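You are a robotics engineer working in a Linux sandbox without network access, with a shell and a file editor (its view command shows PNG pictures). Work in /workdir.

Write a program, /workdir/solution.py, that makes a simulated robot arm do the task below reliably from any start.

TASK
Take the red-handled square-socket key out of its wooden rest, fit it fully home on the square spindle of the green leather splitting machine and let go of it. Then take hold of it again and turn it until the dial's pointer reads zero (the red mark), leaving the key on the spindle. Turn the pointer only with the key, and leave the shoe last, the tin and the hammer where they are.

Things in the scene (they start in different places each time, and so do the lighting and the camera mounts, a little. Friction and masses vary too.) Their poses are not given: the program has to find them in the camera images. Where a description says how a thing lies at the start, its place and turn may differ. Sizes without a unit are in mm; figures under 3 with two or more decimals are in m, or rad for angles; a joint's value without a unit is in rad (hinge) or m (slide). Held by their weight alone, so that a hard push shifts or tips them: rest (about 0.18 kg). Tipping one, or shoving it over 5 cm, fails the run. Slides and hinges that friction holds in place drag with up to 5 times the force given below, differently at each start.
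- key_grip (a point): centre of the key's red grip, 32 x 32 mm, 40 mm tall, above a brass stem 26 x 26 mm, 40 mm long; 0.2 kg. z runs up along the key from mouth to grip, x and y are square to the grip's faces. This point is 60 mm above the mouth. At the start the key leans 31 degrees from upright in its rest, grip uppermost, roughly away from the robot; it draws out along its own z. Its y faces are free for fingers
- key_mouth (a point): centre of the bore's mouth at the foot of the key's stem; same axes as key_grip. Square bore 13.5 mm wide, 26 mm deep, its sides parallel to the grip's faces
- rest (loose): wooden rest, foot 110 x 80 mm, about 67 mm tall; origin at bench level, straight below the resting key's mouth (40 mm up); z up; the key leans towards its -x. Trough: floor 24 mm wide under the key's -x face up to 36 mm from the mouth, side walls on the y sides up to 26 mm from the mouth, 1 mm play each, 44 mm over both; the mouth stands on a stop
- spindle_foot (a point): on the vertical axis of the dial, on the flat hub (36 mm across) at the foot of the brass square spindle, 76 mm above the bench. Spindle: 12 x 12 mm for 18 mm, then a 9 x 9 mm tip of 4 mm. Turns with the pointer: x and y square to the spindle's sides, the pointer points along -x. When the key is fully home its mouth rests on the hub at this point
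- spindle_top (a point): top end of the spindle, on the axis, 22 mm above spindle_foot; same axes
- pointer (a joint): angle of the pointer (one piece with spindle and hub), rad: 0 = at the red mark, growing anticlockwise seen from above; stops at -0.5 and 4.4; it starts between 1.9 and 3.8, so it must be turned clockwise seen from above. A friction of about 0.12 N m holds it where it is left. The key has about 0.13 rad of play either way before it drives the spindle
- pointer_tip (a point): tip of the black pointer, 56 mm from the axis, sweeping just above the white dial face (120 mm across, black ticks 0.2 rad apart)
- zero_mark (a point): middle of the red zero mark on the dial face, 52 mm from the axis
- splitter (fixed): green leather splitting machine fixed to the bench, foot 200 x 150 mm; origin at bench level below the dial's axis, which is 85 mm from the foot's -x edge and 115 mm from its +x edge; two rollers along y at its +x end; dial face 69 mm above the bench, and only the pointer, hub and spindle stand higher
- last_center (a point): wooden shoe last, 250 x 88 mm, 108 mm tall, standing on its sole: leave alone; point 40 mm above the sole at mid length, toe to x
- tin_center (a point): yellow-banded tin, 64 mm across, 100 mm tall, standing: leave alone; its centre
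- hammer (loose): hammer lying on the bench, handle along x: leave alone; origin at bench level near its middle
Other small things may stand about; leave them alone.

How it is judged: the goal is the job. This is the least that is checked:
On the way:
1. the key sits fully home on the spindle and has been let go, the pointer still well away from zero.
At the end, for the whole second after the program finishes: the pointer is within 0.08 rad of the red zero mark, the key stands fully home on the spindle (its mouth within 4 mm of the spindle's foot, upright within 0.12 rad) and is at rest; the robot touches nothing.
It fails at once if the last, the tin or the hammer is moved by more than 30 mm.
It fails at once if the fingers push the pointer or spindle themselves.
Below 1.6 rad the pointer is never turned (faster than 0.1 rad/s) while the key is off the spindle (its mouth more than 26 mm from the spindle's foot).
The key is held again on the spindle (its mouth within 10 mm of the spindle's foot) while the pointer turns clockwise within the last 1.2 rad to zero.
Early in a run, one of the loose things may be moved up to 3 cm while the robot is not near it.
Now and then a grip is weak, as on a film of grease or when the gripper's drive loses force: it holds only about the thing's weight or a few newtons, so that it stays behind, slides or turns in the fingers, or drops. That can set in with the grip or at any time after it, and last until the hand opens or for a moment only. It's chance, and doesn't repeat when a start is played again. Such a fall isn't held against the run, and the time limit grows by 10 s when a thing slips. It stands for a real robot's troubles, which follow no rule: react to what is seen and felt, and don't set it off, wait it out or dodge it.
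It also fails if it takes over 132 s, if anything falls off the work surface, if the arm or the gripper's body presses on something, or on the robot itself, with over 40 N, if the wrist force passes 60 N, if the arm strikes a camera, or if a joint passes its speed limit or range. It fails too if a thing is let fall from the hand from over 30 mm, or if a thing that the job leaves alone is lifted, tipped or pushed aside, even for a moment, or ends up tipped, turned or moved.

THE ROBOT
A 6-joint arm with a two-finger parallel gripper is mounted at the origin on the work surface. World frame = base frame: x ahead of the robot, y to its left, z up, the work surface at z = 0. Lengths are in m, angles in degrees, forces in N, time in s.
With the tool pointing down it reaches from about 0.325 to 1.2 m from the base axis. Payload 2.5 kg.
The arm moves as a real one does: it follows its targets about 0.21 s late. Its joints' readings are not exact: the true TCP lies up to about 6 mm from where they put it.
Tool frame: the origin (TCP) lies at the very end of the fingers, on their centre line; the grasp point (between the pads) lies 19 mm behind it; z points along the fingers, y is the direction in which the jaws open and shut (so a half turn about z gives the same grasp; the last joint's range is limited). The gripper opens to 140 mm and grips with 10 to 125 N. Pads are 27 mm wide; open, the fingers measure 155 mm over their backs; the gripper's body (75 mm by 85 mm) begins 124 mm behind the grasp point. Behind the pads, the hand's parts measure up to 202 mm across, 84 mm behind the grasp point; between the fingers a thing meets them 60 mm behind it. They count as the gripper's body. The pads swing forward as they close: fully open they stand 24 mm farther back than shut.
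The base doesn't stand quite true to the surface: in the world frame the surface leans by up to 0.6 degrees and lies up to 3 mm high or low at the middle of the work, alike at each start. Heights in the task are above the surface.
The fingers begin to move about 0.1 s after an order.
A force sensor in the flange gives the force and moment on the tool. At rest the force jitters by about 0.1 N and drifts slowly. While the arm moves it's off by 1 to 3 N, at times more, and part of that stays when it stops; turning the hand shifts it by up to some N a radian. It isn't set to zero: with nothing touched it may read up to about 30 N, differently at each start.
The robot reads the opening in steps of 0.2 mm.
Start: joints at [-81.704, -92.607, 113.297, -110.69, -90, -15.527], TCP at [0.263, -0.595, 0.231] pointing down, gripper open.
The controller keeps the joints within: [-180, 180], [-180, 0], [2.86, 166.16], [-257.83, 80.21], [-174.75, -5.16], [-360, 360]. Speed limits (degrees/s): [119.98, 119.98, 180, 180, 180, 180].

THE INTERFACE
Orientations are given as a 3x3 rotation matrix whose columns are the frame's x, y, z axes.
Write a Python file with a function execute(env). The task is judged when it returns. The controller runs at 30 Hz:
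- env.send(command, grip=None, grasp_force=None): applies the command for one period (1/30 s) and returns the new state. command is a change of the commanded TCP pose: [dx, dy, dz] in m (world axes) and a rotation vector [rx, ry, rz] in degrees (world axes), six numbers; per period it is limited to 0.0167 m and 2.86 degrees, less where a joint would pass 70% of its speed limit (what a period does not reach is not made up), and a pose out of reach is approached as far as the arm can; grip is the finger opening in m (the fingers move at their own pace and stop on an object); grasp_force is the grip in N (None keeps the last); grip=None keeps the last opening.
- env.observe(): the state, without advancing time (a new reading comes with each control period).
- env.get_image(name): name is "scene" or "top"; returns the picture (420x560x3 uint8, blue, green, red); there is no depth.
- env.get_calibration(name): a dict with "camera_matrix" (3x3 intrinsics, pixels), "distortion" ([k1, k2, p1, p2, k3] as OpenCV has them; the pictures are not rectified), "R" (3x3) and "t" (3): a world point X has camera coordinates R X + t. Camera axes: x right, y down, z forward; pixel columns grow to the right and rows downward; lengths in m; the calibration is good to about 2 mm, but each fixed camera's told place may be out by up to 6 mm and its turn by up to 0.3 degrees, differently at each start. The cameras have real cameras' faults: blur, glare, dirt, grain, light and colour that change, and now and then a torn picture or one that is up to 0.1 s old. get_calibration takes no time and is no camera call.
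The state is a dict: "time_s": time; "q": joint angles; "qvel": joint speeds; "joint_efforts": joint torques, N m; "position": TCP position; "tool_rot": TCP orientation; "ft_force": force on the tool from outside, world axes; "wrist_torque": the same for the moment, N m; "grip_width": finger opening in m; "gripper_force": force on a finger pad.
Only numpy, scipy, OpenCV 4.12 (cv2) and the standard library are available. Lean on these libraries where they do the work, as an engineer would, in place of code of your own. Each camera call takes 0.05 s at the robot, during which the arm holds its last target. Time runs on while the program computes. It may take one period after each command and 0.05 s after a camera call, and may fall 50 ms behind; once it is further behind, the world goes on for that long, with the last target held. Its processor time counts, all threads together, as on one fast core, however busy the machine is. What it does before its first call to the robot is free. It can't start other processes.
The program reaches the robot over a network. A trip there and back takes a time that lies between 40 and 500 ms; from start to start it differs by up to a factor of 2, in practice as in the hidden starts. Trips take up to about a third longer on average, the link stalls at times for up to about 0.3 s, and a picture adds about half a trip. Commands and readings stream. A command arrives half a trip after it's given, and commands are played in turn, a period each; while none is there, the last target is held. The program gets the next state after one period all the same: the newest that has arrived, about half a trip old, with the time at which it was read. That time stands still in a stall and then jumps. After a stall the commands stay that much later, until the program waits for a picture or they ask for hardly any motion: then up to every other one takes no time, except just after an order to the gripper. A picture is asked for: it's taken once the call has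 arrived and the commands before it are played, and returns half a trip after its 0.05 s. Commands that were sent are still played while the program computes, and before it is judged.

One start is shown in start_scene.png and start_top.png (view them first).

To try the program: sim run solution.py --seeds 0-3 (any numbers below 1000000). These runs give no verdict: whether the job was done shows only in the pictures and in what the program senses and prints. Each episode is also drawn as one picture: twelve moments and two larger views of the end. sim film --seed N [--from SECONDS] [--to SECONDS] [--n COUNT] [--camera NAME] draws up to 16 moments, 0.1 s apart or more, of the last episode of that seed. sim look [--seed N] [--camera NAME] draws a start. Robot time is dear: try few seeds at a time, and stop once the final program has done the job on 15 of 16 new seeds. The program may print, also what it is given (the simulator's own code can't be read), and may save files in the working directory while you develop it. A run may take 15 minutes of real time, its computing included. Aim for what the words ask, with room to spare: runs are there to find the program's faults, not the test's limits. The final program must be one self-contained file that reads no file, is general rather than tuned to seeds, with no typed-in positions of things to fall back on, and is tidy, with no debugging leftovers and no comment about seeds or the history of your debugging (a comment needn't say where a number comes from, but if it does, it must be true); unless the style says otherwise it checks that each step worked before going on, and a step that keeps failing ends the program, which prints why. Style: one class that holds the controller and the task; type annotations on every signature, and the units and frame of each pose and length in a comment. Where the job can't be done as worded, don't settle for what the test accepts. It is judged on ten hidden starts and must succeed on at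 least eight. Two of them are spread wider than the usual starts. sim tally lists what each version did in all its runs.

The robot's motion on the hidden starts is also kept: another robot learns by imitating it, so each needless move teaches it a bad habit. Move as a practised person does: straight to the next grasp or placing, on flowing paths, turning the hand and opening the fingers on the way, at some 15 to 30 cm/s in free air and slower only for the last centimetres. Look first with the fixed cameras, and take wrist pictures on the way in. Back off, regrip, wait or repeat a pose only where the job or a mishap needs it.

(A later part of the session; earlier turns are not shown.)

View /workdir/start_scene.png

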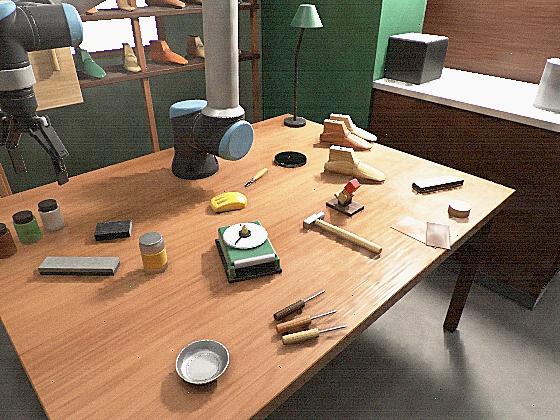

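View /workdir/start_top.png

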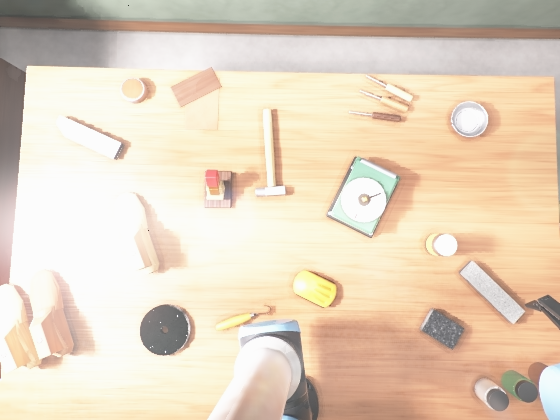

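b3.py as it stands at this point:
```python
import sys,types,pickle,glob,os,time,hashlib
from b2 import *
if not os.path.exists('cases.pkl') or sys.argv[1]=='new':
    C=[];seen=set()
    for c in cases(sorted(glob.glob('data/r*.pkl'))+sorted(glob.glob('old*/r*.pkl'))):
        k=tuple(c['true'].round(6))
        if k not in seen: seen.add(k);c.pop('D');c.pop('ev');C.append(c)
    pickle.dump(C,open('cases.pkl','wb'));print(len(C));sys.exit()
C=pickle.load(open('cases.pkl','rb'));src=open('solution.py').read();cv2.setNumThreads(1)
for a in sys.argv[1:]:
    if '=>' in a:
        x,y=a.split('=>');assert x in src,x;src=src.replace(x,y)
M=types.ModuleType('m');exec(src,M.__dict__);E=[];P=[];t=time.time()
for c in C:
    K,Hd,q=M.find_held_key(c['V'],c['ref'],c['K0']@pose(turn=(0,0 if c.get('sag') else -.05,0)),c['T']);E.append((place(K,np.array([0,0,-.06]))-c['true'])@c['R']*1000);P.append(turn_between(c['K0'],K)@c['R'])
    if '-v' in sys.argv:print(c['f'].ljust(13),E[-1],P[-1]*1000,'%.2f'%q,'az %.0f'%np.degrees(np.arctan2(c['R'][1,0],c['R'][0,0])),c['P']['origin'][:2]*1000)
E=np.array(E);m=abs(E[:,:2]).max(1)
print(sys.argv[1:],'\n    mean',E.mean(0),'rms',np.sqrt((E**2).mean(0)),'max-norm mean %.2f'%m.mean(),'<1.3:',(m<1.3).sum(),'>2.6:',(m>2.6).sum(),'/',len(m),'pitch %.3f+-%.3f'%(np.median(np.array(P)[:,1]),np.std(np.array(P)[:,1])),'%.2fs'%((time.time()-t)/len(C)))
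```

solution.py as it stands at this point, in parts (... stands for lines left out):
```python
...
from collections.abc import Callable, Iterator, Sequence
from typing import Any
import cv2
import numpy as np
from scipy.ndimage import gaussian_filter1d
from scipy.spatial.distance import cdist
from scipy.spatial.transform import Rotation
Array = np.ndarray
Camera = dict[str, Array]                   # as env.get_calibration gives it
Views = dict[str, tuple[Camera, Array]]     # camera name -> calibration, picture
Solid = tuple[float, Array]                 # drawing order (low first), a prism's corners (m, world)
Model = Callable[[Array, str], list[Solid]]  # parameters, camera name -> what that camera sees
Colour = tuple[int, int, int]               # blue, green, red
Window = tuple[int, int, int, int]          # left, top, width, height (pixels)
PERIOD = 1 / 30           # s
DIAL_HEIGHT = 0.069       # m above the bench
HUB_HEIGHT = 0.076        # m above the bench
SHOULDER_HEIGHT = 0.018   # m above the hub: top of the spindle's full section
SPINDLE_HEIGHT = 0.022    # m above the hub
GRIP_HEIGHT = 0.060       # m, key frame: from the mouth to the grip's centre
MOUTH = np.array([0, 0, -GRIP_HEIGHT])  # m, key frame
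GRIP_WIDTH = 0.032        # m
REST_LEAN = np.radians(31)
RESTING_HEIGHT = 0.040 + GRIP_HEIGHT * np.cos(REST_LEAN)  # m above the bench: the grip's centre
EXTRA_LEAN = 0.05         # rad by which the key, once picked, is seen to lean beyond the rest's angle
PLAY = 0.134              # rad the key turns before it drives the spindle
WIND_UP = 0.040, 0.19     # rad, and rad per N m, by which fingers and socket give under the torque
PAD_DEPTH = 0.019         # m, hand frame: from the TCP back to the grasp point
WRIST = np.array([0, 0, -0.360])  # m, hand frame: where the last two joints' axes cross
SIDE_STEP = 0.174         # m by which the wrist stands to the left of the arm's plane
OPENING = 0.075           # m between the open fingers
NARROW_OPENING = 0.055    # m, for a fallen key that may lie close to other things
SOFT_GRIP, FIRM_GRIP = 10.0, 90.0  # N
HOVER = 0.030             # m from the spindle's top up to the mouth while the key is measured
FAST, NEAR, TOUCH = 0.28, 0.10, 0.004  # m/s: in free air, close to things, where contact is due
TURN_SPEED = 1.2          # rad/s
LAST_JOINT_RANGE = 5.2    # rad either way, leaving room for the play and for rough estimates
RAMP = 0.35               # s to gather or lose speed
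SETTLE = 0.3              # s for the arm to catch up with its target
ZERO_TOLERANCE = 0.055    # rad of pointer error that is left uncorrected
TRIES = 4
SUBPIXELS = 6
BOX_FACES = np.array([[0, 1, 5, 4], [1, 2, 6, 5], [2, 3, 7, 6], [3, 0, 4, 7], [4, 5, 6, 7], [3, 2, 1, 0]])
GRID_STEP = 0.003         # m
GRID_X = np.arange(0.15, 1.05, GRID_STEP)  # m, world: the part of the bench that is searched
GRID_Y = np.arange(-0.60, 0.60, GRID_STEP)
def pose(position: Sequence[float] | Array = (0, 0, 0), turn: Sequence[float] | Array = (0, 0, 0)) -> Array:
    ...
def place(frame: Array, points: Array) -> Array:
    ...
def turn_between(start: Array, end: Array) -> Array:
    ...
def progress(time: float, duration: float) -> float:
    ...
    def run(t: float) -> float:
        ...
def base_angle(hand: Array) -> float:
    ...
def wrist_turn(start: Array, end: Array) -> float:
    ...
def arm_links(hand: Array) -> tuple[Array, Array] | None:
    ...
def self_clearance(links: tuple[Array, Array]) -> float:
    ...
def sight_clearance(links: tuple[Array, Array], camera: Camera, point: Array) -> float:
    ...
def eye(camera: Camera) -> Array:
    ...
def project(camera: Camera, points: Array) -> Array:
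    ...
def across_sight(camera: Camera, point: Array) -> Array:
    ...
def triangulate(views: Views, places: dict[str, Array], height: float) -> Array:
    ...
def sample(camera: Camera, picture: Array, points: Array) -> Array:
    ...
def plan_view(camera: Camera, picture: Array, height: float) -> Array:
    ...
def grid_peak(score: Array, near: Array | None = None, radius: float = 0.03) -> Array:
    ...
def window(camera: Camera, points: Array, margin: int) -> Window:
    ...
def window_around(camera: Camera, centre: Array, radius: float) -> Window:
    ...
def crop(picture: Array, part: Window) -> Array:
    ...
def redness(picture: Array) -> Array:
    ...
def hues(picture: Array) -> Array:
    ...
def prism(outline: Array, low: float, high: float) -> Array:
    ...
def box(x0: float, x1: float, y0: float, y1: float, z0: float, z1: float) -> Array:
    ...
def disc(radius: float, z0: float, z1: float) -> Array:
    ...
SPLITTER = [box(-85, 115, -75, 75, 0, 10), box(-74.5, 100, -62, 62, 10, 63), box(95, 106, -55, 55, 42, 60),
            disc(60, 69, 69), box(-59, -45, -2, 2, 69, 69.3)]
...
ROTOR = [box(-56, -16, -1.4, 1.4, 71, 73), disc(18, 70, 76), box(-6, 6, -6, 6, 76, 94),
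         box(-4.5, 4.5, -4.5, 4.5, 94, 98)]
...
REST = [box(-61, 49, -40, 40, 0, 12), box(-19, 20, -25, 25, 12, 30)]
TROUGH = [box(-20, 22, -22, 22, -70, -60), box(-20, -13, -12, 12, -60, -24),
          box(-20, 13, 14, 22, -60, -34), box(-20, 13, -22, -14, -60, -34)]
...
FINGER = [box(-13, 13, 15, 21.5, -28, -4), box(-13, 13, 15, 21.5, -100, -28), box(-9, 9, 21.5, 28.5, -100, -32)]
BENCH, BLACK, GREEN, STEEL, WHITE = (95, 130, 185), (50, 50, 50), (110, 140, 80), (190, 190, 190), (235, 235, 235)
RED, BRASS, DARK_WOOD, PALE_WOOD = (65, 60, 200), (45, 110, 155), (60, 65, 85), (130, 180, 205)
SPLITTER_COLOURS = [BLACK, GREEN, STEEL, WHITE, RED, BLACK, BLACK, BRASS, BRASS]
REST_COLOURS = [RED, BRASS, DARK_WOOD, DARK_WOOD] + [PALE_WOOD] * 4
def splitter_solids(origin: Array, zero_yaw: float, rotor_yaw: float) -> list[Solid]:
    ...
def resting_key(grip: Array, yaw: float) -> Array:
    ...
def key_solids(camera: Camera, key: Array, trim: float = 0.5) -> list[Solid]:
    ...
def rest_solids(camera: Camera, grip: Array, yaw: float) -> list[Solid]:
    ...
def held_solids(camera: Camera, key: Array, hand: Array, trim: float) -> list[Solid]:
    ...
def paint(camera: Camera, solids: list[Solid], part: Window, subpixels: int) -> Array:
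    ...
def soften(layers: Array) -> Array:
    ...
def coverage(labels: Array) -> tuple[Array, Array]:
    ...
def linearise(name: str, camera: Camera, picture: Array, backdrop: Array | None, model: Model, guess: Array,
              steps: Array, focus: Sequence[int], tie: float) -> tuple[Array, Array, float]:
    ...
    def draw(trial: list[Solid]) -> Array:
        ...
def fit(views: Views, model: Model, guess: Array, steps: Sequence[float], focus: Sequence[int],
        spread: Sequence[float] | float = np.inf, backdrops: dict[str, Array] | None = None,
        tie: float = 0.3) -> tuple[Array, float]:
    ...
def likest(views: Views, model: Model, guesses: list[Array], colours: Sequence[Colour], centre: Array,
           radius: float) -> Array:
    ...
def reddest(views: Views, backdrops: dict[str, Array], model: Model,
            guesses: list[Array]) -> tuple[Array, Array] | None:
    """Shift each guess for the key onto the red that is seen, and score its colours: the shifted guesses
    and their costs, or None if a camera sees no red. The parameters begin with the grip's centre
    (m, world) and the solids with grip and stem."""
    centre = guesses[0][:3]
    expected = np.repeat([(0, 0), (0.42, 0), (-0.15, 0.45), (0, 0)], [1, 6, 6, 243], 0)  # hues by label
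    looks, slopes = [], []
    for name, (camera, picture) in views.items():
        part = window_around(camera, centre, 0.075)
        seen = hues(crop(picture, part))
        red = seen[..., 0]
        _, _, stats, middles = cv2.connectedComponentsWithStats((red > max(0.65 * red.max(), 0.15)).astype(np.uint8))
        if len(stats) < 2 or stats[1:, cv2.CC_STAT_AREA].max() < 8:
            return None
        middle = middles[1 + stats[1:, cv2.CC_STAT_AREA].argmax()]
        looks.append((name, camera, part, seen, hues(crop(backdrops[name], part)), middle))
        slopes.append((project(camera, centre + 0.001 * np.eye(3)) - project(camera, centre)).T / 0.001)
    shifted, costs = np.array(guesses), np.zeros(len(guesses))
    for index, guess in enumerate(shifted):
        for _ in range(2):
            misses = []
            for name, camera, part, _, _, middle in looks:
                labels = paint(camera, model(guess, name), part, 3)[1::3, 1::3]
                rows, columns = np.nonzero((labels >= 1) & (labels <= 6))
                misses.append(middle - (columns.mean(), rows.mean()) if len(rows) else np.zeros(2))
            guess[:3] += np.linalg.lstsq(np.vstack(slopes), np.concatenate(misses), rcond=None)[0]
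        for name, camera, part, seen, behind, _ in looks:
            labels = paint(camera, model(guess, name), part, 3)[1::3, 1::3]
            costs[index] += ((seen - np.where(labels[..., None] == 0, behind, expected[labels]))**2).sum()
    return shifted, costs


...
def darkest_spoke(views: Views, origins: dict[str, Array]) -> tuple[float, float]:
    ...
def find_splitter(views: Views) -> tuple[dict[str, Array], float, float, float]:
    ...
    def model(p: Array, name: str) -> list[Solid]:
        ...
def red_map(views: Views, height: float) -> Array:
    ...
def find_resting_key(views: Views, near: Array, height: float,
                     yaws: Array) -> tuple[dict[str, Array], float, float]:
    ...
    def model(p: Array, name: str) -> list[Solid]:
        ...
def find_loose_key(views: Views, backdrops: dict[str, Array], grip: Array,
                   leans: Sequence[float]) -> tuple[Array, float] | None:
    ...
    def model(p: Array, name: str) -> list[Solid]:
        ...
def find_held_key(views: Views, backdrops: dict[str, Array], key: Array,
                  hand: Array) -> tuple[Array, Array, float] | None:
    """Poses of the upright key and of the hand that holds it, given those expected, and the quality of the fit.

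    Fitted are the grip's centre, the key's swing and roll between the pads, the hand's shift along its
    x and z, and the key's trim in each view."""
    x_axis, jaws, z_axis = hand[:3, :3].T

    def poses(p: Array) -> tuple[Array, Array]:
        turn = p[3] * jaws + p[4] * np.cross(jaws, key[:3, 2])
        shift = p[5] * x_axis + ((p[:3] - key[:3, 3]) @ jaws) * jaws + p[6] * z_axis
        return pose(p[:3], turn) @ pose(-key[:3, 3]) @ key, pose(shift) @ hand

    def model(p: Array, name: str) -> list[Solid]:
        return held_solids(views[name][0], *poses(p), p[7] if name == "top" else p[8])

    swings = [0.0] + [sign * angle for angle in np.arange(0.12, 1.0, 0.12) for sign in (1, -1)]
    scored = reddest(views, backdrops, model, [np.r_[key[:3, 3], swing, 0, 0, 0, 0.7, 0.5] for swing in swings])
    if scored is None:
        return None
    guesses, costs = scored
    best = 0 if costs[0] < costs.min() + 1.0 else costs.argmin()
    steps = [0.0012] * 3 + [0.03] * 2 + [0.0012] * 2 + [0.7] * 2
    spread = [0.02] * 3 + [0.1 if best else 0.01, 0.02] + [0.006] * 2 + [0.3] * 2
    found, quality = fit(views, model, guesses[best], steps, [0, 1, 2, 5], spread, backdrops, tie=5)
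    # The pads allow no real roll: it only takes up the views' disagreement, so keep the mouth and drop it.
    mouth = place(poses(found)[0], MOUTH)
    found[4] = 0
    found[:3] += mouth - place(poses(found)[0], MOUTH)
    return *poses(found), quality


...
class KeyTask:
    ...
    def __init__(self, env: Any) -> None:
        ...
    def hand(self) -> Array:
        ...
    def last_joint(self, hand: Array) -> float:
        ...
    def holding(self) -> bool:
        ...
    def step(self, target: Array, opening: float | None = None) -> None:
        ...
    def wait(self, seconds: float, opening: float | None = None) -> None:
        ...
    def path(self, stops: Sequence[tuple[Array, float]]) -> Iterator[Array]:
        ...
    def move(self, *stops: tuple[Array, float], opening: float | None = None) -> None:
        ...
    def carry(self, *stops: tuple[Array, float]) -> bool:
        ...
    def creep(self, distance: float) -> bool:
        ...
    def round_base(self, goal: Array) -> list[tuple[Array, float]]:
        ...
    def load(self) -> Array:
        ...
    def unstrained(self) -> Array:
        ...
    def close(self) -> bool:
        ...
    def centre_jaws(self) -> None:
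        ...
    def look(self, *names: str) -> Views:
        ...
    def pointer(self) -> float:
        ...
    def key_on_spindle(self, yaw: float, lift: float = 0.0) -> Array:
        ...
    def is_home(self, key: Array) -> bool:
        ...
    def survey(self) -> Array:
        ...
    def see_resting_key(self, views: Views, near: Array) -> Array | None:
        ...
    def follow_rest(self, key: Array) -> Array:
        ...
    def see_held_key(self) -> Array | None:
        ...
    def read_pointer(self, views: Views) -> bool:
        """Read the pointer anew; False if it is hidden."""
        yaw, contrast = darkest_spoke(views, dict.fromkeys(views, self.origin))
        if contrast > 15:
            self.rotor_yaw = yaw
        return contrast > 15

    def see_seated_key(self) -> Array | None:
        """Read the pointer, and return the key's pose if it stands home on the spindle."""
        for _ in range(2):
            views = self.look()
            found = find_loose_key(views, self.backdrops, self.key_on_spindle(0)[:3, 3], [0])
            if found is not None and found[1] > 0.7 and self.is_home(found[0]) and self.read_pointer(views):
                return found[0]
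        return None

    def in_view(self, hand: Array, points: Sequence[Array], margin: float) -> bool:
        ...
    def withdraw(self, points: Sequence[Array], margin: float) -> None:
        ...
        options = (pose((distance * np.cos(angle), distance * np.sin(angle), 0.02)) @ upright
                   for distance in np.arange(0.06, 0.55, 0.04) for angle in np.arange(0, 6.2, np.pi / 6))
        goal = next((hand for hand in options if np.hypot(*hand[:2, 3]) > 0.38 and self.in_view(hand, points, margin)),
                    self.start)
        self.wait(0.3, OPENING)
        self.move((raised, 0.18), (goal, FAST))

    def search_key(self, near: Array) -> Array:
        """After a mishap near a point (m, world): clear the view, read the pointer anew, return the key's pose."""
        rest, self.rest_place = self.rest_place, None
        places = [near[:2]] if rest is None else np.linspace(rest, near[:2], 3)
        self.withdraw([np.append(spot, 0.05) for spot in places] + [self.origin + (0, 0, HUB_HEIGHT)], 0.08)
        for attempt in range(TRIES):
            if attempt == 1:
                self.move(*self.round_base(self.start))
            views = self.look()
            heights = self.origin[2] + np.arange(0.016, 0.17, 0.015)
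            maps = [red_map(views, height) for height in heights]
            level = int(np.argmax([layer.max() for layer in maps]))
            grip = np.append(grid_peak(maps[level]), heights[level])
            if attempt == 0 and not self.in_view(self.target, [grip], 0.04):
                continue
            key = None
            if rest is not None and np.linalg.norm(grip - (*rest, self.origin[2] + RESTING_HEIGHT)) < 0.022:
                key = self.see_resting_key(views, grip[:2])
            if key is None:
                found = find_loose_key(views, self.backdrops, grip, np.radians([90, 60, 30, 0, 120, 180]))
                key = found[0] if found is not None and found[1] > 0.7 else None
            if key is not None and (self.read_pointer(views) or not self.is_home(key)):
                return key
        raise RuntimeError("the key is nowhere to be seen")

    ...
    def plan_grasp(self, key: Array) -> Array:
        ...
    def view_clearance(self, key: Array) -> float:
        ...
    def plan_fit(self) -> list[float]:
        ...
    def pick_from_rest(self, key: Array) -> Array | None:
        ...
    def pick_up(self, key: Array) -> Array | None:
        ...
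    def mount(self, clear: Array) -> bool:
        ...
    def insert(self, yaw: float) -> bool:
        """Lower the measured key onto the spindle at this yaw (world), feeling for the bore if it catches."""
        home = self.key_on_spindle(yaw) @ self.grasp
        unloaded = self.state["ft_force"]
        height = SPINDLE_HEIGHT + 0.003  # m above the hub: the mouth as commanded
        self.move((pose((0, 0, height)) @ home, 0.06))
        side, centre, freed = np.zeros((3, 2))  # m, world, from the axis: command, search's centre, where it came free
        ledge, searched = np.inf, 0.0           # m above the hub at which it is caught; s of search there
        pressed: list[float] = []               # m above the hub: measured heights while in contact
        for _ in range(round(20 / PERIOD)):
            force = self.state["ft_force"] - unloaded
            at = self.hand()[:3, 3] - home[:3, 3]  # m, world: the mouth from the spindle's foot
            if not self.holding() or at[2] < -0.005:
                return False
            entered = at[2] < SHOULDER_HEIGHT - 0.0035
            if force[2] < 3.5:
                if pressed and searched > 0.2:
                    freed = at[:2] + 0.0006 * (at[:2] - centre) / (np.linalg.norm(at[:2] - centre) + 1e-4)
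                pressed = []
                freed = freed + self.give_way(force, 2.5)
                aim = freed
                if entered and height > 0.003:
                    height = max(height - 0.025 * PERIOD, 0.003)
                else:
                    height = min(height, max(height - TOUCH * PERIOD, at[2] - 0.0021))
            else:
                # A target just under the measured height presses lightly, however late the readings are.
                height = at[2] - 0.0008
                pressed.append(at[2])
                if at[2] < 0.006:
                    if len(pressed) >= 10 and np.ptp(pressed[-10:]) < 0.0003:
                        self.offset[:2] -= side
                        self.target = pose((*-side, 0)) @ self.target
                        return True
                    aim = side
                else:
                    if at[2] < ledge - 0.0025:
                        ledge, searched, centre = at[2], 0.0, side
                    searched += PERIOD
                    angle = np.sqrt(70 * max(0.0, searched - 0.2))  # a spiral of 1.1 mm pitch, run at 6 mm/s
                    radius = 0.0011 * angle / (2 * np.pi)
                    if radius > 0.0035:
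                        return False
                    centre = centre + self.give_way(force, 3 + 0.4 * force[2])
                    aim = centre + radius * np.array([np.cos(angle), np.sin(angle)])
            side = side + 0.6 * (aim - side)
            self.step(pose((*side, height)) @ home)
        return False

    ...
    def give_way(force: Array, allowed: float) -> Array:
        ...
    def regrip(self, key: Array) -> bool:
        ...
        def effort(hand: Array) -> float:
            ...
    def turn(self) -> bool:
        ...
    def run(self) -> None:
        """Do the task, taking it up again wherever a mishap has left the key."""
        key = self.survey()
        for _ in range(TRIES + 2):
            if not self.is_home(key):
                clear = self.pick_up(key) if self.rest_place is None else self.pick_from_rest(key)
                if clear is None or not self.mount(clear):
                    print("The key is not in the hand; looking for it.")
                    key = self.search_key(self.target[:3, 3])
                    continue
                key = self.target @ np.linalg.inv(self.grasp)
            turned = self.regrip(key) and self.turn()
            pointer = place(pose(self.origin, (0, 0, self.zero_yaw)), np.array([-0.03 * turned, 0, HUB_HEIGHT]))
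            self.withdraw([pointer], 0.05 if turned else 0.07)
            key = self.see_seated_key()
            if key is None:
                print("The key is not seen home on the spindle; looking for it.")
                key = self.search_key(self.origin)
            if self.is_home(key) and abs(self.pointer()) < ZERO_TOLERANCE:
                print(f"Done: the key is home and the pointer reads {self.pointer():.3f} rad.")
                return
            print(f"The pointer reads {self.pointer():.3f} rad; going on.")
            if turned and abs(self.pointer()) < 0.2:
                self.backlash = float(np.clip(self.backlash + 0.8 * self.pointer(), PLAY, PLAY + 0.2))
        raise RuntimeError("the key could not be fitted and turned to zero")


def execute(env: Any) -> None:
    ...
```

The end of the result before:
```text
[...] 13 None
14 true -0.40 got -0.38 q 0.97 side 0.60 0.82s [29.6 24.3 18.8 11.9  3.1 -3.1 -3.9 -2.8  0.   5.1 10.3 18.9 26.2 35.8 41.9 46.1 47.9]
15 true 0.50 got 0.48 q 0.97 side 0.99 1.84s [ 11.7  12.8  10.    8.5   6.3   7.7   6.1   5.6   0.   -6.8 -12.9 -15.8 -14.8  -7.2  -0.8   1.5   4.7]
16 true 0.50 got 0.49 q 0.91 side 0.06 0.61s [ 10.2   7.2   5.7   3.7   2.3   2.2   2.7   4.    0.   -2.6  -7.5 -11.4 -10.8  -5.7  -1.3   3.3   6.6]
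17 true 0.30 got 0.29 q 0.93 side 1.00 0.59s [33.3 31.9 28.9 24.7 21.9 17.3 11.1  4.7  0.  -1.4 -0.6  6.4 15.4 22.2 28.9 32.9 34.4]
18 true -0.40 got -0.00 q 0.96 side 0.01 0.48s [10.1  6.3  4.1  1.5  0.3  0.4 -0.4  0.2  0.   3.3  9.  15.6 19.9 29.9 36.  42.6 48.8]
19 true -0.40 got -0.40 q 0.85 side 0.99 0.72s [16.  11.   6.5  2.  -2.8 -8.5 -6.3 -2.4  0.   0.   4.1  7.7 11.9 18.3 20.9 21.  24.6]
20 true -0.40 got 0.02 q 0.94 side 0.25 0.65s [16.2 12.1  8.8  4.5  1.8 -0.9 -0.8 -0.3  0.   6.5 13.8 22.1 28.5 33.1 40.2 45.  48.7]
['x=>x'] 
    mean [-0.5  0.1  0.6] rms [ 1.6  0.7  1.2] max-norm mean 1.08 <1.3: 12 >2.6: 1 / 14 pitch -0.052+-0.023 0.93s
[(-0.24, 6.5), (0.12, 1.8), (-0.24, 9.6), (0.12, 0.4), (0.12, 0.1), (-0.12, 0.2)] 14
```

```bash
cd /workdir && python3 b3.py -v; cp cases.pkl cases_old.pkl; sed 's/solution.py/prev.py/' b3.py > b3p.py; python3 b3p.py -v; ls data old* | head -80
```

```text
data/r0.pkl   [-0.8  0.1  1.9] [ -0.0 -54.6  -0.0] 0.97 az 94 [ 447.6  206.9]
data/r1.pkl   [-5.4  1.3  2.8] [-0.0 25.2  0.0] 0.93 az 143 [ 538.2 -114.2]
data/r11.pkl  [-0.1  1.1  1.4] [  0.0 -78.0  -0.0] 0.94 az 124 [ 390.0  265.4]
data/r12.pkl  [ 0.1 -1.2 -0.3] [ -0.0 -43.8   0.0] 0.95 az -173 [ 585.1 -264.5]
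data/r2.pkl   [ 1.0 -0.2 -0.4] [  0.0 -31.7  -0.0] 0.93 az 155 [ 595.9  192.2]
data/r22.pkl  [ 0.4 -0.9  1.2] [  0.0 -67.7   0.0] 0.92 az -137 [ 575.9 -146.7]
data/r3.pkl   [ 0.7  0.3 -1.4] [ -0.0 -51.5   0.0] 0.94 az 175 [537.4 -81.2]
data/r4.pkl   [ 0.3  0.6  0.5] [ -0.0 -46.9  -0.0] 0.96 az 173 [ 545.8  108.7]
data/r5.pkl   [-1.5  1.2  0.5] [ -0.0 -57.0   0.0] 0.85 az -172 [ 493.9 -198.6]
data/r6.pkl   [-0.2  0.2  1.3] [ -0.0 -47.2   0.0] 0.94 az -144 [ 506.6  252.2]
data/r7.pkl   [-0.3  0.3 -0.3] [ -0.0 -66.5   0.0] 0.96 az -143 [550.7 -48.4]
data/r8.pkl   [-0.3 -0.3  1.1] [  0.0 -52.0  -0.0] 0.97 az 138 [ 574.5  171.6]
old/r12.pkl   [-0.6 -0.6 -0.1] [ -0.0 -46.6   0.0] 0.95 az -173 [ 585.1 -264.5]
old/r8.pkl    [-0.6  0.3  0.8] [  0.0 -53.4  -0.0] 0.97 az 138 [ 574.5  171.6]
['-v'] 
    mean [-0.5  0.1  0.6] rms [ 1.6  0.7  1.2] max-norm mean 1.08 <1.3: 12 >2.6: 1 / 14 pitch -0.052+-0.023 0.78s
data/r0.pkl   [-0.8  0.1  1.9] [ -0.0 -54.6  -0.0] 0.97 az 94 [ 447.6  206.9]
data/r1.pkl   [ 0.0  1.1  1.7] [  0.0 -46.7  -0.0] 0.93 az 143 [ 538.2 -114.2]
data/r11.pkl  [-0.1  1.1  1.4] [  0.0 -78.0  -0.0] 0.94 az 124 [ 390.0  265.4]
data/r12.pkl  [ 0.1 -1.2 -0.3] [ -0.0 -43.8   0.0] 0.95 az -173 [ 585.1 -264.5]
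data/r2.pkl   [ 1.0 -0.2 -0.4] [  0.0 -31.7  -0.0] 0.93 az 155 [ 595.9  192.2]
data/r22.pkl  [ 0.4 -0.9  1.2] [  0.0 -67.7   0.0] 0.92 az -137 [ 575.9 -146.7]
data/r3.pkl   [ 0.7  0.3 -1.4] [ -0.0 -51.5   0.0] 0.94 az 175 [537.4 -81.2]
data/r4.pkl   [ 0.3  0.6  0.5] [ -0.0 -46.9  -0.0] 0.96 az 173 [ 545.8  108.7]
data/r5.pkl   [-1.5  1.2  0.5] [ -0.0 -57.0   0.0] 0.85 az -172 [ 493.9 -198.6]
data/r6.pkl   [-0.2  0.2  1.3] [ -0.0 -47.2   0.0] 0.94 az -144 [ 506.6  252.2]
data/r7.pkl   [ 0.1 -0.1 -0.6] [ -0.0 -76.6   0.0] 0.96 az -143 [550.7 -48.4]
data/r8.pkl   [-0.3 -0.3  1.1] [  0.0 -52.0  -0.0] 0.97 az 138 [ 574.5  171.6]
old/r12.pkl   [-0.6 -0.6 -0.1] [ -0.0 -46.6   0.0] 0.95 az -173 [ 585.1 -264.5]
old/r8.pkl    [-0.6  0.3  0.8] [  0.0 -53.4  -0.0] 0.97 az 138 [ 574.5  171.6]
['-v'] 
    mean [-0.1  0.1  0.5] rms [ 0.6  0.7  1.1] max-norm mean 0.76 <1.3: 13 >2.6: 0 / 14 pitch -0.052+-0.012 0.97s
data:
c0.pkl
c1.pkl
c11.pkl
c12.pkl
c22.pkl
c3.pkl
c8.pkl
c9.pkl
p0.pkl
p1.pkl
p11.pkl
p12.pkl
p22.pkl
p3.pkl
p8.pkl
p9.pkl
r0.pkl
r1.pkl
r100.pkl
r101.pkl
r102.pkl
r103.pkl
r104.pkl
r105.pkl
r106.pkl
r107.pkl
r11.pkl
r12.pkl
r13.pkl
r15.pkl
r17.pkl
r19.pkl
r2.pkl
r22.pkl
r3.pkl
r30.pkl
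r31.pkl
r4.pkl
r5.pkl
r6.pkl
r7.pkl
r8.pkl
r9.pkl
sw49195.pkl
sw55697.pkl
sw56980.pkl
sw58432.pkl

old:
r0.pkl
r1.pkl
r11.pkl
r12.pkl
r2.pkl
r22.pkl
r3.pkl
r8.pkl
r9.pkl

old2:
r0.pkl
r1.pkl
r11.pkl
r12.pkl
r2.pkl
r22.pkl
r3.pkl
r4.pkl
r5.pkl
r6.pkl
r7.pkl
r8.pkl
r9.pkl
```

```bash
cd /workdir && python3 b3.py new && cat > s33.py <<'E'
import pickle,numpy as np,types,cv2
np.set_printoptions(suppress=True,precision=2,linewidth=250)
src=open('solution.py').read().replace("    guesses, costs = scored\n","    guesses, costs = scored\n    global DBG;DBG=(guesses,costs,model);return\n")
M=types.ModuleType('m');exec(src,M.__dict__)
o=[]
for c in pickle.load(open('cases.pkl','rb')):
    M.find_held_key(c['V'],c['ref'],c['K0'],c['T']);g,k,model=M.DBG
    print(c['f'],'%.2f %.1f'%(g[k.argmin(),3],k[0]-k.min()))
    if k[0]-k.min()>3 and len(o)<4:
      row=[]
      for n,(cam,im) in c['V'].items():
        w=M.window_around(cam,c['K0'][:3,3],.075);Z=6
        for i in (0,k.argmin()):
          z=cv2.resize(M.crop(im,w).astype('uint8'),None,fx=Z,fy=Z,interpolation=cv2.INTER_CUBIC)
          L=M.paint(cam,model(g[i],n),w,Z);z[(L!=np.roll(L,1,0))|(L!=np.roll(L,1,1))]=(255,255,0);row.append(cv2.resize(z,(300,300),interpolation=cv2.INTER_AREA))
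        row.append(cv2.resize(M.crop(c['ref'][n],w).astype('uint8'),(300,300)))
      o.append(np.hstack(row))
cv2.imwrite('z.png',np.vstack(o))
E
python3 s33.py
```

View /workdir/z.png

```text
27
data/r0.pkl -0.24 11.0
data/r1.pkl 0.00 0.0
data/r100.pkl 0.00 0.0
data/r101.pkl 0.00 0.0
data/r102.pkl -0.12 4.6
data/r103.pkl 0.00 0.0
data/r104.pkl -0.12 3.4
data/r105.pkl -0.12 1.0
data/r106.pkl 0.00 0.0
data/r107.pkl -0.24 4.6
data/r11.pkl -0.24 10.4
data/r12.pkl 0.00 0.0
data/r13.pkl 0.00 0.0
data/r15.pkl 0.12 4.2
data/r17.pkl 0.00 0.0
data/r2.pkl 0.00 0.0
data/r22.pkl 0.00 0.0
data/r3.pkl 0.00 0.0
data/r30.pkl -0.36 0.9
data/r31.pkl -0.12 1.0
data/r4.pkl 0.00 0.0
data/r5.pkl 0.00 0.0
data/r6.pkl -0.12 0.7
data/r7.pkl 0.00 0.0
data/r8.pkl -0.12 1.1
old/r12.pkl 0.00 0.0
old/r8.pkl -0.12 1.5
```

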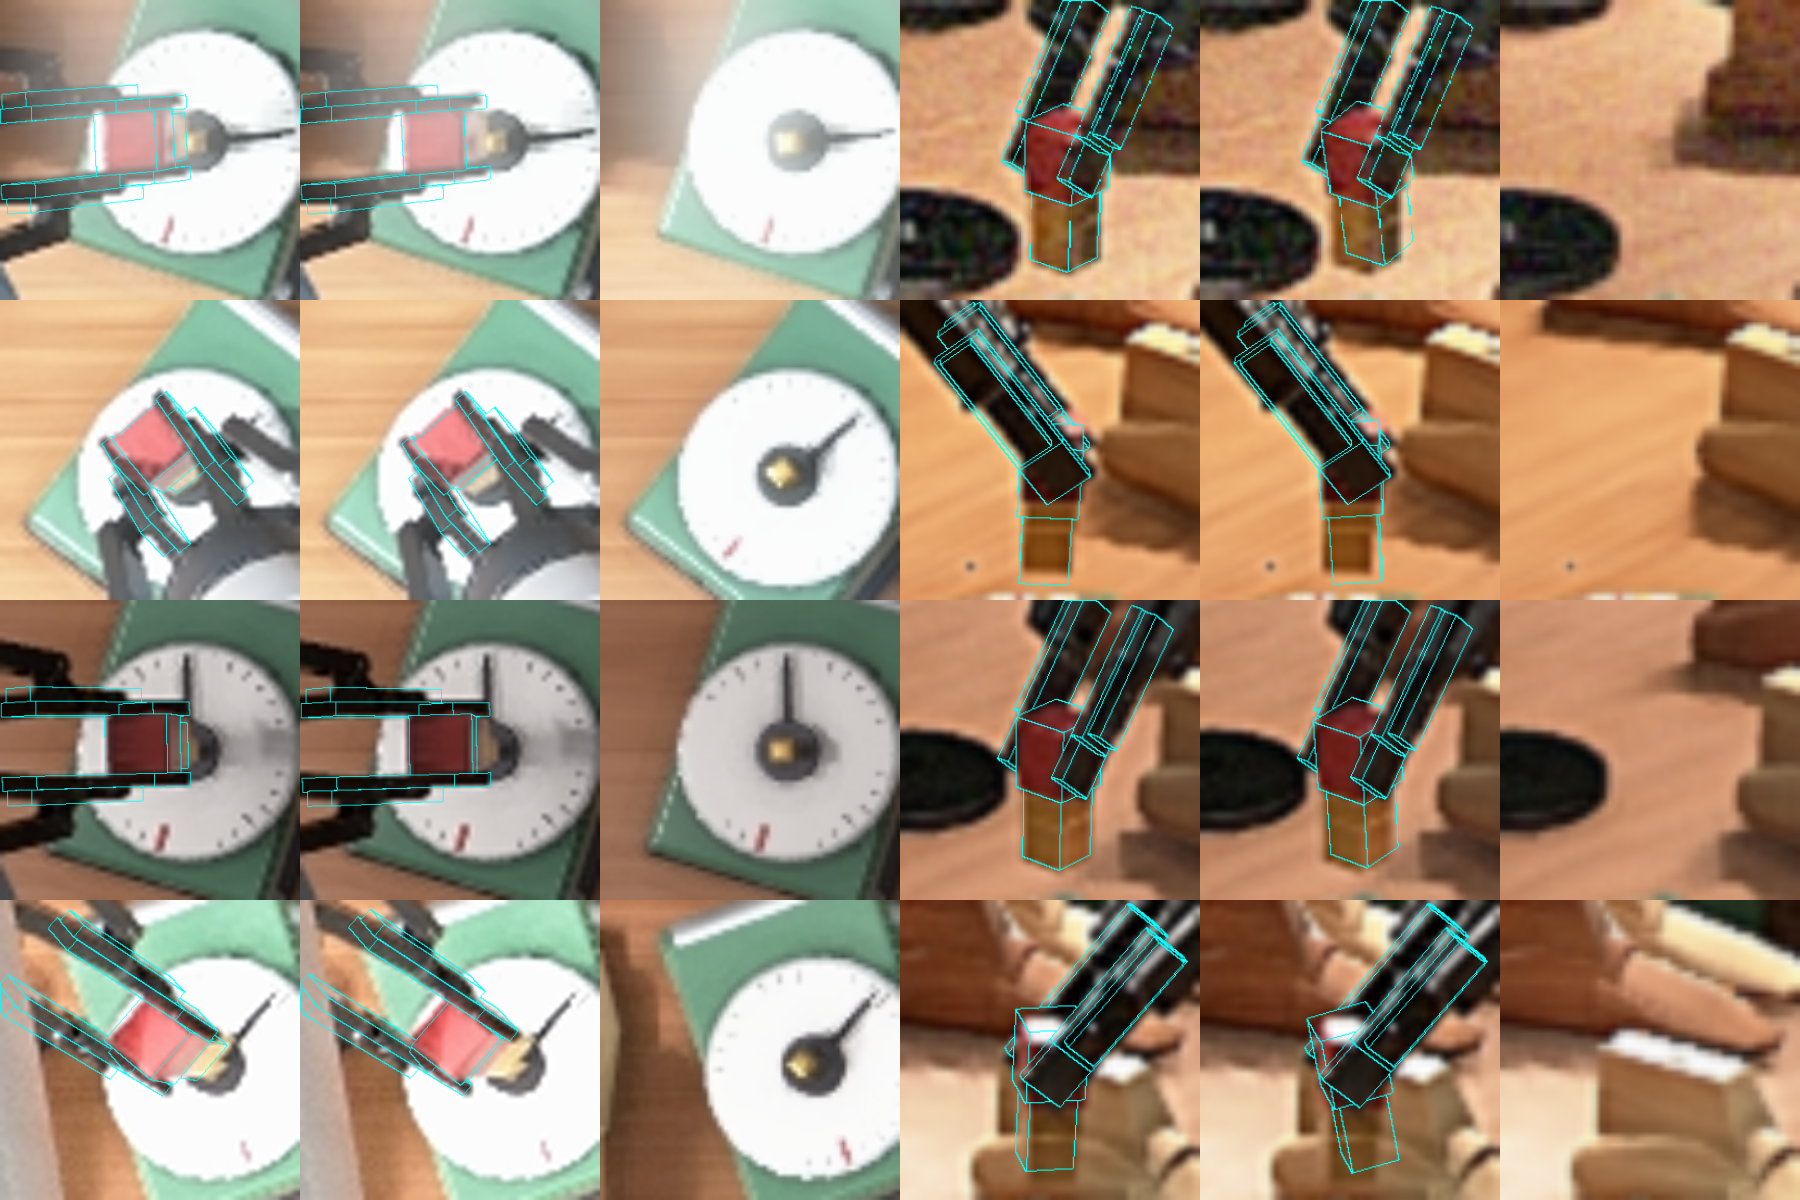

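```bash
cd /workdir && python3 - <<'E'
s=open('solution.py').read()
s=s.replace('''            costs[index] += ((seen - np.where(labels[..., None] == 0, behind, expected[labels]))**2).sum()
''','''            misfit = ((seen - np.where(labels[..., None] == 0, behind, expected[labels]))**2).sum((0, 1))
            costs[index] += misfit[0] if name == "top" else misfit.sum()  # from above, brass looks pale
''')
old=s[s.index("    best = 0 if costs[0] < costs.min()"):s.index("    # The pads allow no real roll")]
s=s.replace(old,'''    steps = [0.0012] * 3 + [0.03] * 2 + [0.0012] * 2 + [0.7] * 2
    # A key that has not clearly swung is measured better with its swing held near the one expected.
    for best in (costs.argmin(), 0):
        spread = [0.02] * 3 + [0.1 if best else 0.01, 0.02] + [0.006] * 2 + [0.3] * 2
        found, quality = fit(views, model, guesses[best], steps, [0, 1, 2, 5], spread, backdrops, tie=5)
        if best == 0 or abs(found[3]) > 0.13:
            break
''')
s=s.replace("np.arange(0.12, 1.0, 0.12) for sign","np.arange(0.2, 1.0, 0.12) for sign")
open('solution.py','w').write(s)
E
python3 s31.py | cut -c1-60; python3 s33.py | grep -v ' 0.0$'; python3 b3.py -v;python3 b3p.py x=\>x
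```

```text
0 true 0.50 got 0.54 q 0.95 side 0.96 0.51s [ -5.9  -3.9  -2
1 true 0.50 got 0.52 q 0.95 side 0.96 0.32s [-2.8 -1.8 -2.2 
2 true 0.30 got 0.32 q 0.95 side 0.96 0.29s [10.6 10.2 10.7 
3 true -0.40 got -0.38 q 0.72 side 0.96 0.51s [ 8.2  5.5  1.
4 None
5 true 0.50 got 0.54 q 0.96 side 0.72 0.38s [17.9 13.9 12.1 
6 true 0.50 got 0.55 q 0.94 side 0.90 0.56s [  0.3   3.    5
7 true 0.30 got 0.35 q 0.95 side 0.90 0.99s [ 9.3  8.7  8.8 
8 true -0.40 got -0.37 q 0.58 side 0.53 0.84s [ 7.2  4.  -1.
9 true -0.40 got -0.38 q 0.97 side 0.82 0.41s [ 16.   10.4  
10 true 0.50 got 0.48 q 0.97 side 0.59 0.55s [-5.2 -4.4 -1.3
11 true 0.50 got 0.53 q 0.96 side 0.87 0.56s [ 5.8  7.1  7.1
12 true 0.30 got 0.29 q 0.98 side 0.86 0.53s [15.  15.9 15.6
13 None
14 true -0.40 got -0.38 q 0.97 side 0.60 0.66s [10.8 10.3  8
15 true 0.50 got 0.48 q 0.97 side 0.99 0.50s [ 0.2  0.4 -0.8
16 true 0.50 got 0.49 q 0.91 side 0.06 0.65s [-2.8 -3.4 -3.7
17 true 0.30 got 0.02 q 0.86 side 1.00 0.57s [15.  15.3 15. 
18 true -0.40 got -0.60 q 0.95 side 0.01 0.43s [ 3.2  1.7  0
19 true -0.40 got -0.40 q 0.86 side 0.99 0.34s [ 3.8  2.6  1
20 true -0.40 got -0.52 q 0.87 side 0.25 0.67s [ 5.8  4.1  3
data/r0.pkl -0.20 5.3
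data/r102.pkl -0.20 1.9
data/r104.pkl -0.20 0.4
data/r107.pkl -0.20 3.0
data/r11.pkl -0.32 7.2
data/r15.pkl 0.20 1.7
data/r17.pkl -0.20 0.1
data/r30.pkl -0.32 1.1
data/r0.pkl   [-0.9  0.0  1.8] [ -0.0 -51.4  -0.0] 0.97 az 94 [ 447.6  206.9]
data/r1.pkl   [ 0.0  1.1  1.7] [  0.0 -46.7  -0.0] 0.93 az 143 [ 538.2 -114.2]
data/r100.pkl [ 0.8 -0.2  1.1] [ -0.0 -27.0   0.0] 0.96 az -141 [ 499.8  221.3]
data/r101.pkl [ 2.4 -1.9 -1.5] [ -0.0 -44.3   0.0] 0.94 az -167 [ 612.8 -194.5]
data/r102.pkl [ 0.4 -1.1  0.2] [ -0.0 -23.5   0.0] 0.96 az -141 [ 619.9  141.1]
data/r103.pkl [ 0.6  0.4  0.5] [ 0.0 -1.3  0.0] 0.96 az -122 [ 491.5 -219.1]
data/r104.pkl [ 0.7  0.7  0.7] [ -0.0 -25.7  -0.0] 0.98 az 92 [ 517.4  144.4]
data/r105.pkl [ 4.1  1.3  1.7] [  0.0 -47.3  -0.0] 0.93 az 147 [ 537.5  254.4]
data/r106.pkl [ 1.1  2.0  1.0] [  0.0 -37.0   0.0] 0.96 az -119 [515.9 -99.6]
data/r107.pkl [ 1.7  2.4 -0.4] [ -0.0 -31.5  -0.0] 0.91 az 50 [ 561.2  285.0]
data/r11.pkl  [-0.7  1.0  0.9] [  0.0 -58.2  -0.0] 0.93 az 124 [ 390.0  265.4]
data/r12.pkl  [ 0.1 -1.2 -0.3] [ -0.0 -43.8   0.0] 0.95 az -173 [ 585.1 -264.5]
data/r13.pkl  [-0.8  1.2 -1.5] [  0.0 -39.0  -0.0] 0.93 az 53 [ 513.2 -241.2]
data/r15.pkl  [ 3.7  0.3  0.7] [  0.0 -33.5   0.0] 0.96 az -94 [ 440.6  167.9]
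data/r17.pkl  [ 4.8 -0.3  3.5] [ 0.0 -5.8  0.0] 0.97 az -57 [ 561.7   84.6]
data/r2.pkl   [ 1.0 -0.2 -0.4] [  0.0 -31.7  -0.0] 0.93 az 155 [ 595.9  192.2]
data/r22.pkl  [ 0.4 -0.9  1.2] [  0.0 -67.7   0.0] 0.92 az -137 [ 575.9 -146.7]
data/r3.pkl   [ 0.7  0.3 -1.4] [ -0.0 -51.5   0.0] 0.94 az 175 [537.4 -81.2]
data/r30.pkl  [35.9 -5.7 11.7] [   0.0 -537.8   -0.2] 0.88 az 145 [ 507.6  151.7]
data/r31.pkl  [ 1.7 -0.9 -0.9] [  0.0 -42.2   0.0] 0.92 az -154 [ 499.2 -324.9]
data/r4.pkl   [ 0.3  0.6  0.5] [ -0.0 -46.9  -0.0] 0.96 az 173 [ 545.8  108.7]
data/r5.pkl   [-1.5  1.2  0.5] [ -0.0 -57.0   0.0] 0.85 az -172 [ 493.9 -198.6]
data/r6.pkl   [-0.2  0.2  1.3] [ -0.0 -47.2   0.0] 0.94 az -144 [ 506.6  252.2]
data/r7.pkl   [-0.3  0.3 -0.3] [ -0.0 -66.5   0.0] 0.96 az -143 [550.7 -48.4]
data/r8.pkl   [-0.3 -0.3  1.1] [  0.0 -52.0  -0.0] 0.97 az 138 [ 574.5  171.6]
old/r12.pkl   [-0.6 -0.6 -0.1] [ -0.0 -46.6   0.0] 0.95 az -173 [ 585.1 -264.5]
old/r8.pkl    [-0.6  0.3  0.8] [  0.0 -53.4  -0.0] 0.97 az 138 [ 574.5  171.6]
['-v'] 
    mean [ 2.0 -0.0  0.9] rms [ 7.1  1.5  2.5] max-norm mean 2.67 <1.3: 18 >2.6: 4 / 27 pitch -0.047+-0.095 0.83s
['x=>x'] 
    mean [ 0.7  0.1  0.7] rms [ 1.8  0.9  1.5] max-norm mean 1.45 <1.3: 18 >2.6: 4 / 27 pitch -0.044+-0.024 0.63s
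```

```bash
cd /workdir && python3 - <<'E'
s=open('solution.py').read()
s=s.replace("np.arange(0.2, 1.0, 0.12) for sign","np.arange(0.14, 1.0, 0.12) for sign")
s=s.replace('''                        self.target = pose((*-side, 0)) @ self.target
                        return True
''','''                        self.target = pose((*-side, 0)) @ self.target
                        return bool(at[2] < 0.004)
''')
s=s.replace('''        """Lower the measured key onto the spindle at this yaw (world), feeling for the bore if it catches."""''','''        """Lower the measured key onto the spindle at this yaw (world), feeling for the bore if it catches;
        says whether it was felt to reach the hub."""''')
s=s.replace('''    """Shift each guess for the key onto the red that is seen, and score its colours:''','''    """Shift each guess for the key onto the red that is seen, and score its hues:''')
open('solution.py','w').write(s)
E
python3 s31.py | cut -c1-45; python3 b3.py -v | awk '{print $1,$2,$3,$4,$5,$6,$7,$8,$9}'
cat > s34.py <<'E'
import pickle,numpy as np,types,cv2,glob
np.set_printoptions(suppress=True,precision=3,linewidth=250)
Ms=[]
for f in('prev.py','solution.py'):
    M=types.ModuleType('m');exec(open(f).read(),M.__dict__);Ms.append(M)
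bl=lambda n,p: cv2.GaussianBlur(p,(0,0),.6) if n=='scene' else p
for f in sorted(glob.glob('data/r*.pkl')):
    D=pickle.load(open(f,'rb'));ev=[e for e in D['N'].get('ev',[]) if 'post' in e];I=D['I']
    for e in ev:
        if e['name'] in('search_key','see_seated_key') and e['r'] is not None:
            ref={n:bl(n,im) for n,im,*_ in I[ev[0]['j1']-2:ev[0]['j1']]};V={n:(e['post']['cameras'][n],bl(n,im)) for n,im,*_ in I[e['j1']-2:e['j1']]}
            if not isinstance(e['r'],np.ndarray):continue
            R=[M.find_loose_key(V,ref,e['r'][:3,3],np.radians([90,60,30,0,120,180]) if e['name']=='search_key' else [0]) for M in Ms]
            print(f,e['name'],*['%s %s %.2f'%((r[0][:3,3]-e['r'][:3,3])*1000,r[0][:3,2],r[1]) for r in R])
E
python3 s34.py
```

```text
0 true 0.50 got 0.54 q 0.95 side 0.96 0.48s [
1 true 0.50 got 0.52 q 0.94 side 0.96 0.26s [
2 true 0.30 got 0.32 q 0.95 side 0.96 0.31s [
3 true -0.40 got -0.38 q 0.72 side 0.96 0.56s
4 None
5 true 0.50 got 0.54 q 0.96 side 0.72 0.26s [
6 true 0.50 got 0.55 q 0.94 side 0.90 0.63s [
7 true 0.30 got 0.35 q 0.95 side 0.90 0.39s [
8 true -0.40 got -0.38 q 0.57 side 0.53 0.80s
9 true -0.40 got -0.38 q 0.97 side 0.82 0.83s
10 true 0.50 got 0.50 q 0.97 side 0.59 0.78s 
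11 true 0.50 got 0.53 q 0.96 side 0.87 0.55s 
12 true 0.30 got 0.30 q 0.98 side 0.86 0.53s 
13 None
14 true -0.40 got -0.38 q 0.97 side 0.60 0.70
15 true 0.50 got 0.48 q 0.97 side 0.99 0.76s 
16 true 0.50 got 0.49 q 0.91 side 0.06 0.70s 
17 true 0.30 got 0.30 q 0.92 side 1.00 0.71s 
18 true -0.40 got -0.59 q 0.95 side 0.01 0.81
19 true -0.40 got -0.41 q 0.86 side 0.99 0.54
20 true -0.40 got -0.54 q 0.89 side 0.25 0.82
data/r0.pkl [-0.9 0.0 1.8] [ -0.0 -51.4 -0.0] 0.97
data/r1.pkl [ 0.0 1.1 1.7] [ 0.0 -46.7 -0.0]
data/r100.pkl [ 0.8 -0.2 1.1] [ -0.0 -27.0 0.0]
data/r101.pkl [ 2.4 -1.9 -1.5] [ -0.0 -44.3 0.0]
data/r102.pkl [ 0.4 -1.1 0.2] [ -0.0 -23.5 0.0]
data/r103.pkl [ 0.6 0.4 0.5] [ 0.0 -1.3 0.0]
data/r104.pkl [ 0.7 0.7 0.7] [ -0.0 -25.7 -0.0]
data/r105.pkl [ 4.1 1.3 1.7] [ 0.0 -47.3 -0.0]
data/r106.pkl [ 1.1 2.0 1.0] [ 0.0 -37.0 0.0]
data/r107.pkl [ 1.7 2.4 -0.4] [ -0.0 -31.5 -0.0]
data/r11.pkl [-0.7 1.0 0.9] [ 0.0 -58.2 -0.0] 0.93
data/r12.pkl [ 0.1 -1.2 -0.3] [ -0.0 -43.8 0.0]
data/r13.pkl [-0.8 1.2 -1.5] [ 0.0 -39.0 -0.0] 0.93
data/r15.pkl [ 3.7 0.3 0.7] [ 0.0 -33.5 0.0]
data/r17.pkl [ 4.8 -0.3 3.5] [ 0.0 -5.8 0.0]
data/r2.pkl [ 1.0 -0.2 -0.4] [ 0.0 -31.7 -0.0]
data/r22.pkl [ 0.4 -0.9 1.2] [ 0.0 -67.7 0.0]
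data/r3.pkl [ 0.7 0.3 -1.4] [ -0.0 -51.5 0.0]
data/r30.pkl [35.4 -5.5 11.3] [ 0.0 -526.5 -0.2] 0.87
data/r31.pkl [ 1.7 -0.9 -0.9] [ 0.0 -42.2 0.0]
data/r4.pkl [ 0.3 0.6 0.5] [ -0.0 -46.9 -0.0]
data/r5.pkl [-1.5 1.2 0.5] [ -0.0 -57.0 0.0] 0.85
data/r6.pkl [-0.2 0.2 1.3] [ -0.0 -47.2 0.0] 0.94
data/r7.pkl [-0.3 0.3 -0.3] [ -0.0 -66.5 0.0] 0.96
data/r8.pkl [-0.3 -0.3 1.1] [ 0.0 -52.0 -0.0] 0.97
old/r12.pkl [-0.6 -0.6 -0.1] [ -0.0 -46.6 0.0] 0.95
old/r8.pkl [-0.6 0.3 0.8] [ 0.0 -53.4 -0.0] 0.97
['-v']        
mean [ 2.0 0.0 0.9] rms [ 7.0 1.4
data/r100.pkl see_seated_key [ 0.189 -0.043  0.59 ] [ 0.004 -0.037  0.999] 0.96 [ 0.189 -0.043  0.59 ] [ 0.004 -0.037  0.999] 0.96
data/r101.pkl see_seated_key [ 0.156 -0.51   0.2  ] [-0.013 -0.017  1.   ] 0.97 [ 0.083 -0.409  0.163] [-0.012 -0.017  1.   ] 0.97
data/r102.pkl see_seated_key [-0.013  0.272 -0.175] [-0.009 -0.03   1.   ] 0.96 [-0.013  0.272 -0.175] [-0.009 -0.03   1.   ] 0.96
data/r103.pkl see_seated_key [-0.023 -0.098  0.098] [-0.001  0.008  1.   ] 0.86 [-0.023 -0.098  0.098] [-0.001  0.008  1.   ] 0.86
data/r104.pkl see_seated_key [-0.051  0.081 -0.116] [ 0.031 -0.017  0.999] 0.97 [-0.051  0.081 -0.116] [ 0.031 -0.017  0.999] 0.97
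data/r105.pkl see_seated_key [-0.031 -0.159  0.195] [ 0.    -0.019  1.   ] 0.97 [-0.031 -0.159  0.195] [ 0.    -0.019  1.   ] 0.97
data/r106.pkl see_seated_key [0.074 0.01  0.124] [0.002 0.016 1.   ] 0.93 [-0.152  0.002  0.056] [0.004 0.014 1.   ] 0.93
data/r107.pkl see_seated_key [ 0.005  0.018 -0.177] [ 0.    -0.035  0.999] 0.96 [ 0.027  0.108 -0.179] [ 0.001 -0.032  0.999] 0.96
data/r11.pkl see_seated_key [-0.45   0.188 -0.014] [ 0.016 -0.004  1.   ] 0.87 [ 0.341 -1.319  1.027] [ 0.017 -0.003  1.   ] 0.95
data/r12.pkl see_seated_key [-0.901  0.59  -0.491] [ 0.038 -0.021  0.999] 0.95 [-0.901  0.59  -0.491] [ 0.038 -0.021  0.999] 0.95
data/r13.pkl search_key [ 0.676  1.063 -0.014] [ 0.572 -0.82   0.026] 0.82 [ 0.676  1.063 -0.014] [ 0.572 -0.82   0.026] 0.82
data/r13.pkl see_seated_key [-0.032  0.031 -0.008] [ 0.021 -0.031  0.999] 0.91 [-0.008 -0.041  0.111] [ 0.018 -0.03   0.999] 0.91
data/r13.pkl see_seated_key [-0.058 -0.133  0.106] [ 0.014 -0.007  1.   ] 0.88 [-0.068 -0.189  0.163] [ 0.016 -0.009  1.   ] 0.89
data/r13.pkl see_seated_key [ 0.245 -0.203  0.284] [ 0.023 -0.028  0.999] 0.89 [ 0.359 -0.267  0.339] [ 0.024 -0.027  0.999] 0.89
data/r15.pkl see_seated_key [-0.08   0.151  0.285] [ 0.007 -0.012  1.   ] 0.97 [-0.08   0.151  0.285] [ 0.007 -0.012  1.   ] 0.97
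data/r17.pkl search_key [-2.872 -0.591 -1.659] [-0.036 -0.938  0.343] 0.77 [-2.872 -0.591 -1.659] [-0.036 -0.938  0.343] 0.77
data/r17.pkl see_seated_key [-0.297  0.355 -0.303] [-0.009 -0.008  1.   ] 0.95 [-0.297  0.355 -0.303] [-0.009 -0.008  1.   ] 0.95
data/r17.pkl see_seated_key [-0.213  0.285 -0.114] [-0.007 -0.009  1.   ] 0.96 [-0.213  0.285 -0.114] [-0.007 -0.009  1.   ] 0.96
data/r19.pkl search_key [ 0.797 -0.551 -3.399] [ 0.679 -0.644  0.352] 0.74 [ 0.797 -0.551 -3.399] [ 0.679 -0.644  0.352] 0.74
data/r19.pkl search_key [ 1.126 -1.468 -3.344] [ 0.656 -0.657  0.371] 0.76 [ 1.126 -1.468 -3.344] [ 0.656 -0.657  0.371] 0.76
data/r19.pkl search_key [ 0.725 -0.331  3.13 ] [ 0.682 -0.628  0.375] 0.61 [ 0.725 -0.331  3.13 ] [ 0.682 -0.628  0.375] 0.61
data/r19.pkl search_key [ 0.344  1.209 -0.326] [ 0.669 -0.652  0.357] 0.73 [ 0.344  1.209 -0.326] [ 0.669 -0.652  0.357] 0.73
data/r19.pkl search_key [0.859 0.332 5.469] [ 0.689 -0.622  0.371] 0.60 [0.859 0.332 5.469] [ 0.689 -0.622  0.371] 0.60
data/r19.pkl search_key [0.889 0.253 3.24 ] [ 0.685 -0.624  0.377] 0.61 [0.889 0.253 3.24 ] [ 0.685 -0.624  0.377] 0.61
data/r2.pkl see_seated_key [-0.096 -0.045  0.336] [ 0.009 -0.011  1.   ] 0.97 [-0.162  0.045  0.152] [ 0.012 -0.011  1.   ] 0.97
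data/r22.pkl see_seated_key [ 0.174 -0.051  0.184] [-0.    -0.009  1.   ] 0.96 [ 0.174 -0.051  0.184] [-0.    -0.009  1.   ] 0.96
data/r22.pkl see_seated_key [ 1.591 -1.222  1.02 ] [-0.051  0.053  0.997] 0.96 [ 1.591 -1.222  1.02 ] [-0.051  0.053  0.997] 0.96
data/r3.pkl see_seated_key [ 0.278 -0.454  0.35 ] [0.006 0.024 1.   ] 0.97 [ 0.213 -0.207  0.19 ] [0.006 0.024 1.   ] 0.97
data/r30.pkl search_key [ 0.097 -0.133  0.242] [ 0.417 -0.907  0.059] 0.85 [ 1.436 -3.185  4.442] [ 0.376 -0.846  0.377] 0.80
data/r30.pkl see_seated_key [ 0.032  0.019 -0.051] [ 0.043 -0.008  0.999] 0.94 [ 0.032  0.019 -0.051] [ 0.043 -0.008  0.999] 0.94
data/r30.pkl see_seated_key [-0.042  0.004 -0.011] [0.039 0.009 0.999] 0.92 [-0.062  0.098 -0.096] [0.043 0.001 0.999] 0.92
data/r31.pkl search_key [ 5.33   1.835 -7.941] [ 0.721 -0.487  0.493] 0.78 [ -7.086  -5.89  -12.576] [ 0.433 -0.762  0.481] 0.87
data/r31.pkl see_seated_key [0.031 0.002 0.025] [-0.004 -0.002  1.   ] 0.94 [-0.007 -0.023 -0.006] [-0.004 -0.003  1.   ] 0.94
data/r4.pkl see_seated_key [-0.269  0.312 -0.107] [ 0.002 -0.004  1.   ] 0.96 [-0.248  0.287 -0.032] [ 0.005 -0.008  1.   ] 0.96
data/r5.pkl see_seated_key [-0.164 -0.712  0.275] [-0.005  0.004  1.   ] 0.96 [-0.164 -0.712  0.275] [-0.005  0.004  1.   ] 0.96
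data/r6.pkl see_seated_key [-0.14   0.197 -0.282] [ 0.002 -0.015  1.   ] 0.94 [-0.14   0.197 -0.282] [ 0.002 -0.015  1.   ] 0.94
data/r7.pkl see_seated_key [ 0.257 -0.009  0.009] [-0.02  -0.003  1.   ] 0.98 [ 0.257 -0.009  0.009] [-0.02  -0.003  1.   ] 0.98
data/r8.pkl see_seated_key [ 0.098 -0.165 -0.087] [ 0.008 -0.011  1.   ] 0.97 [ 0.098 -0.165 -0.087] [ 0.008 -0.011  1.   ] 0.97
```

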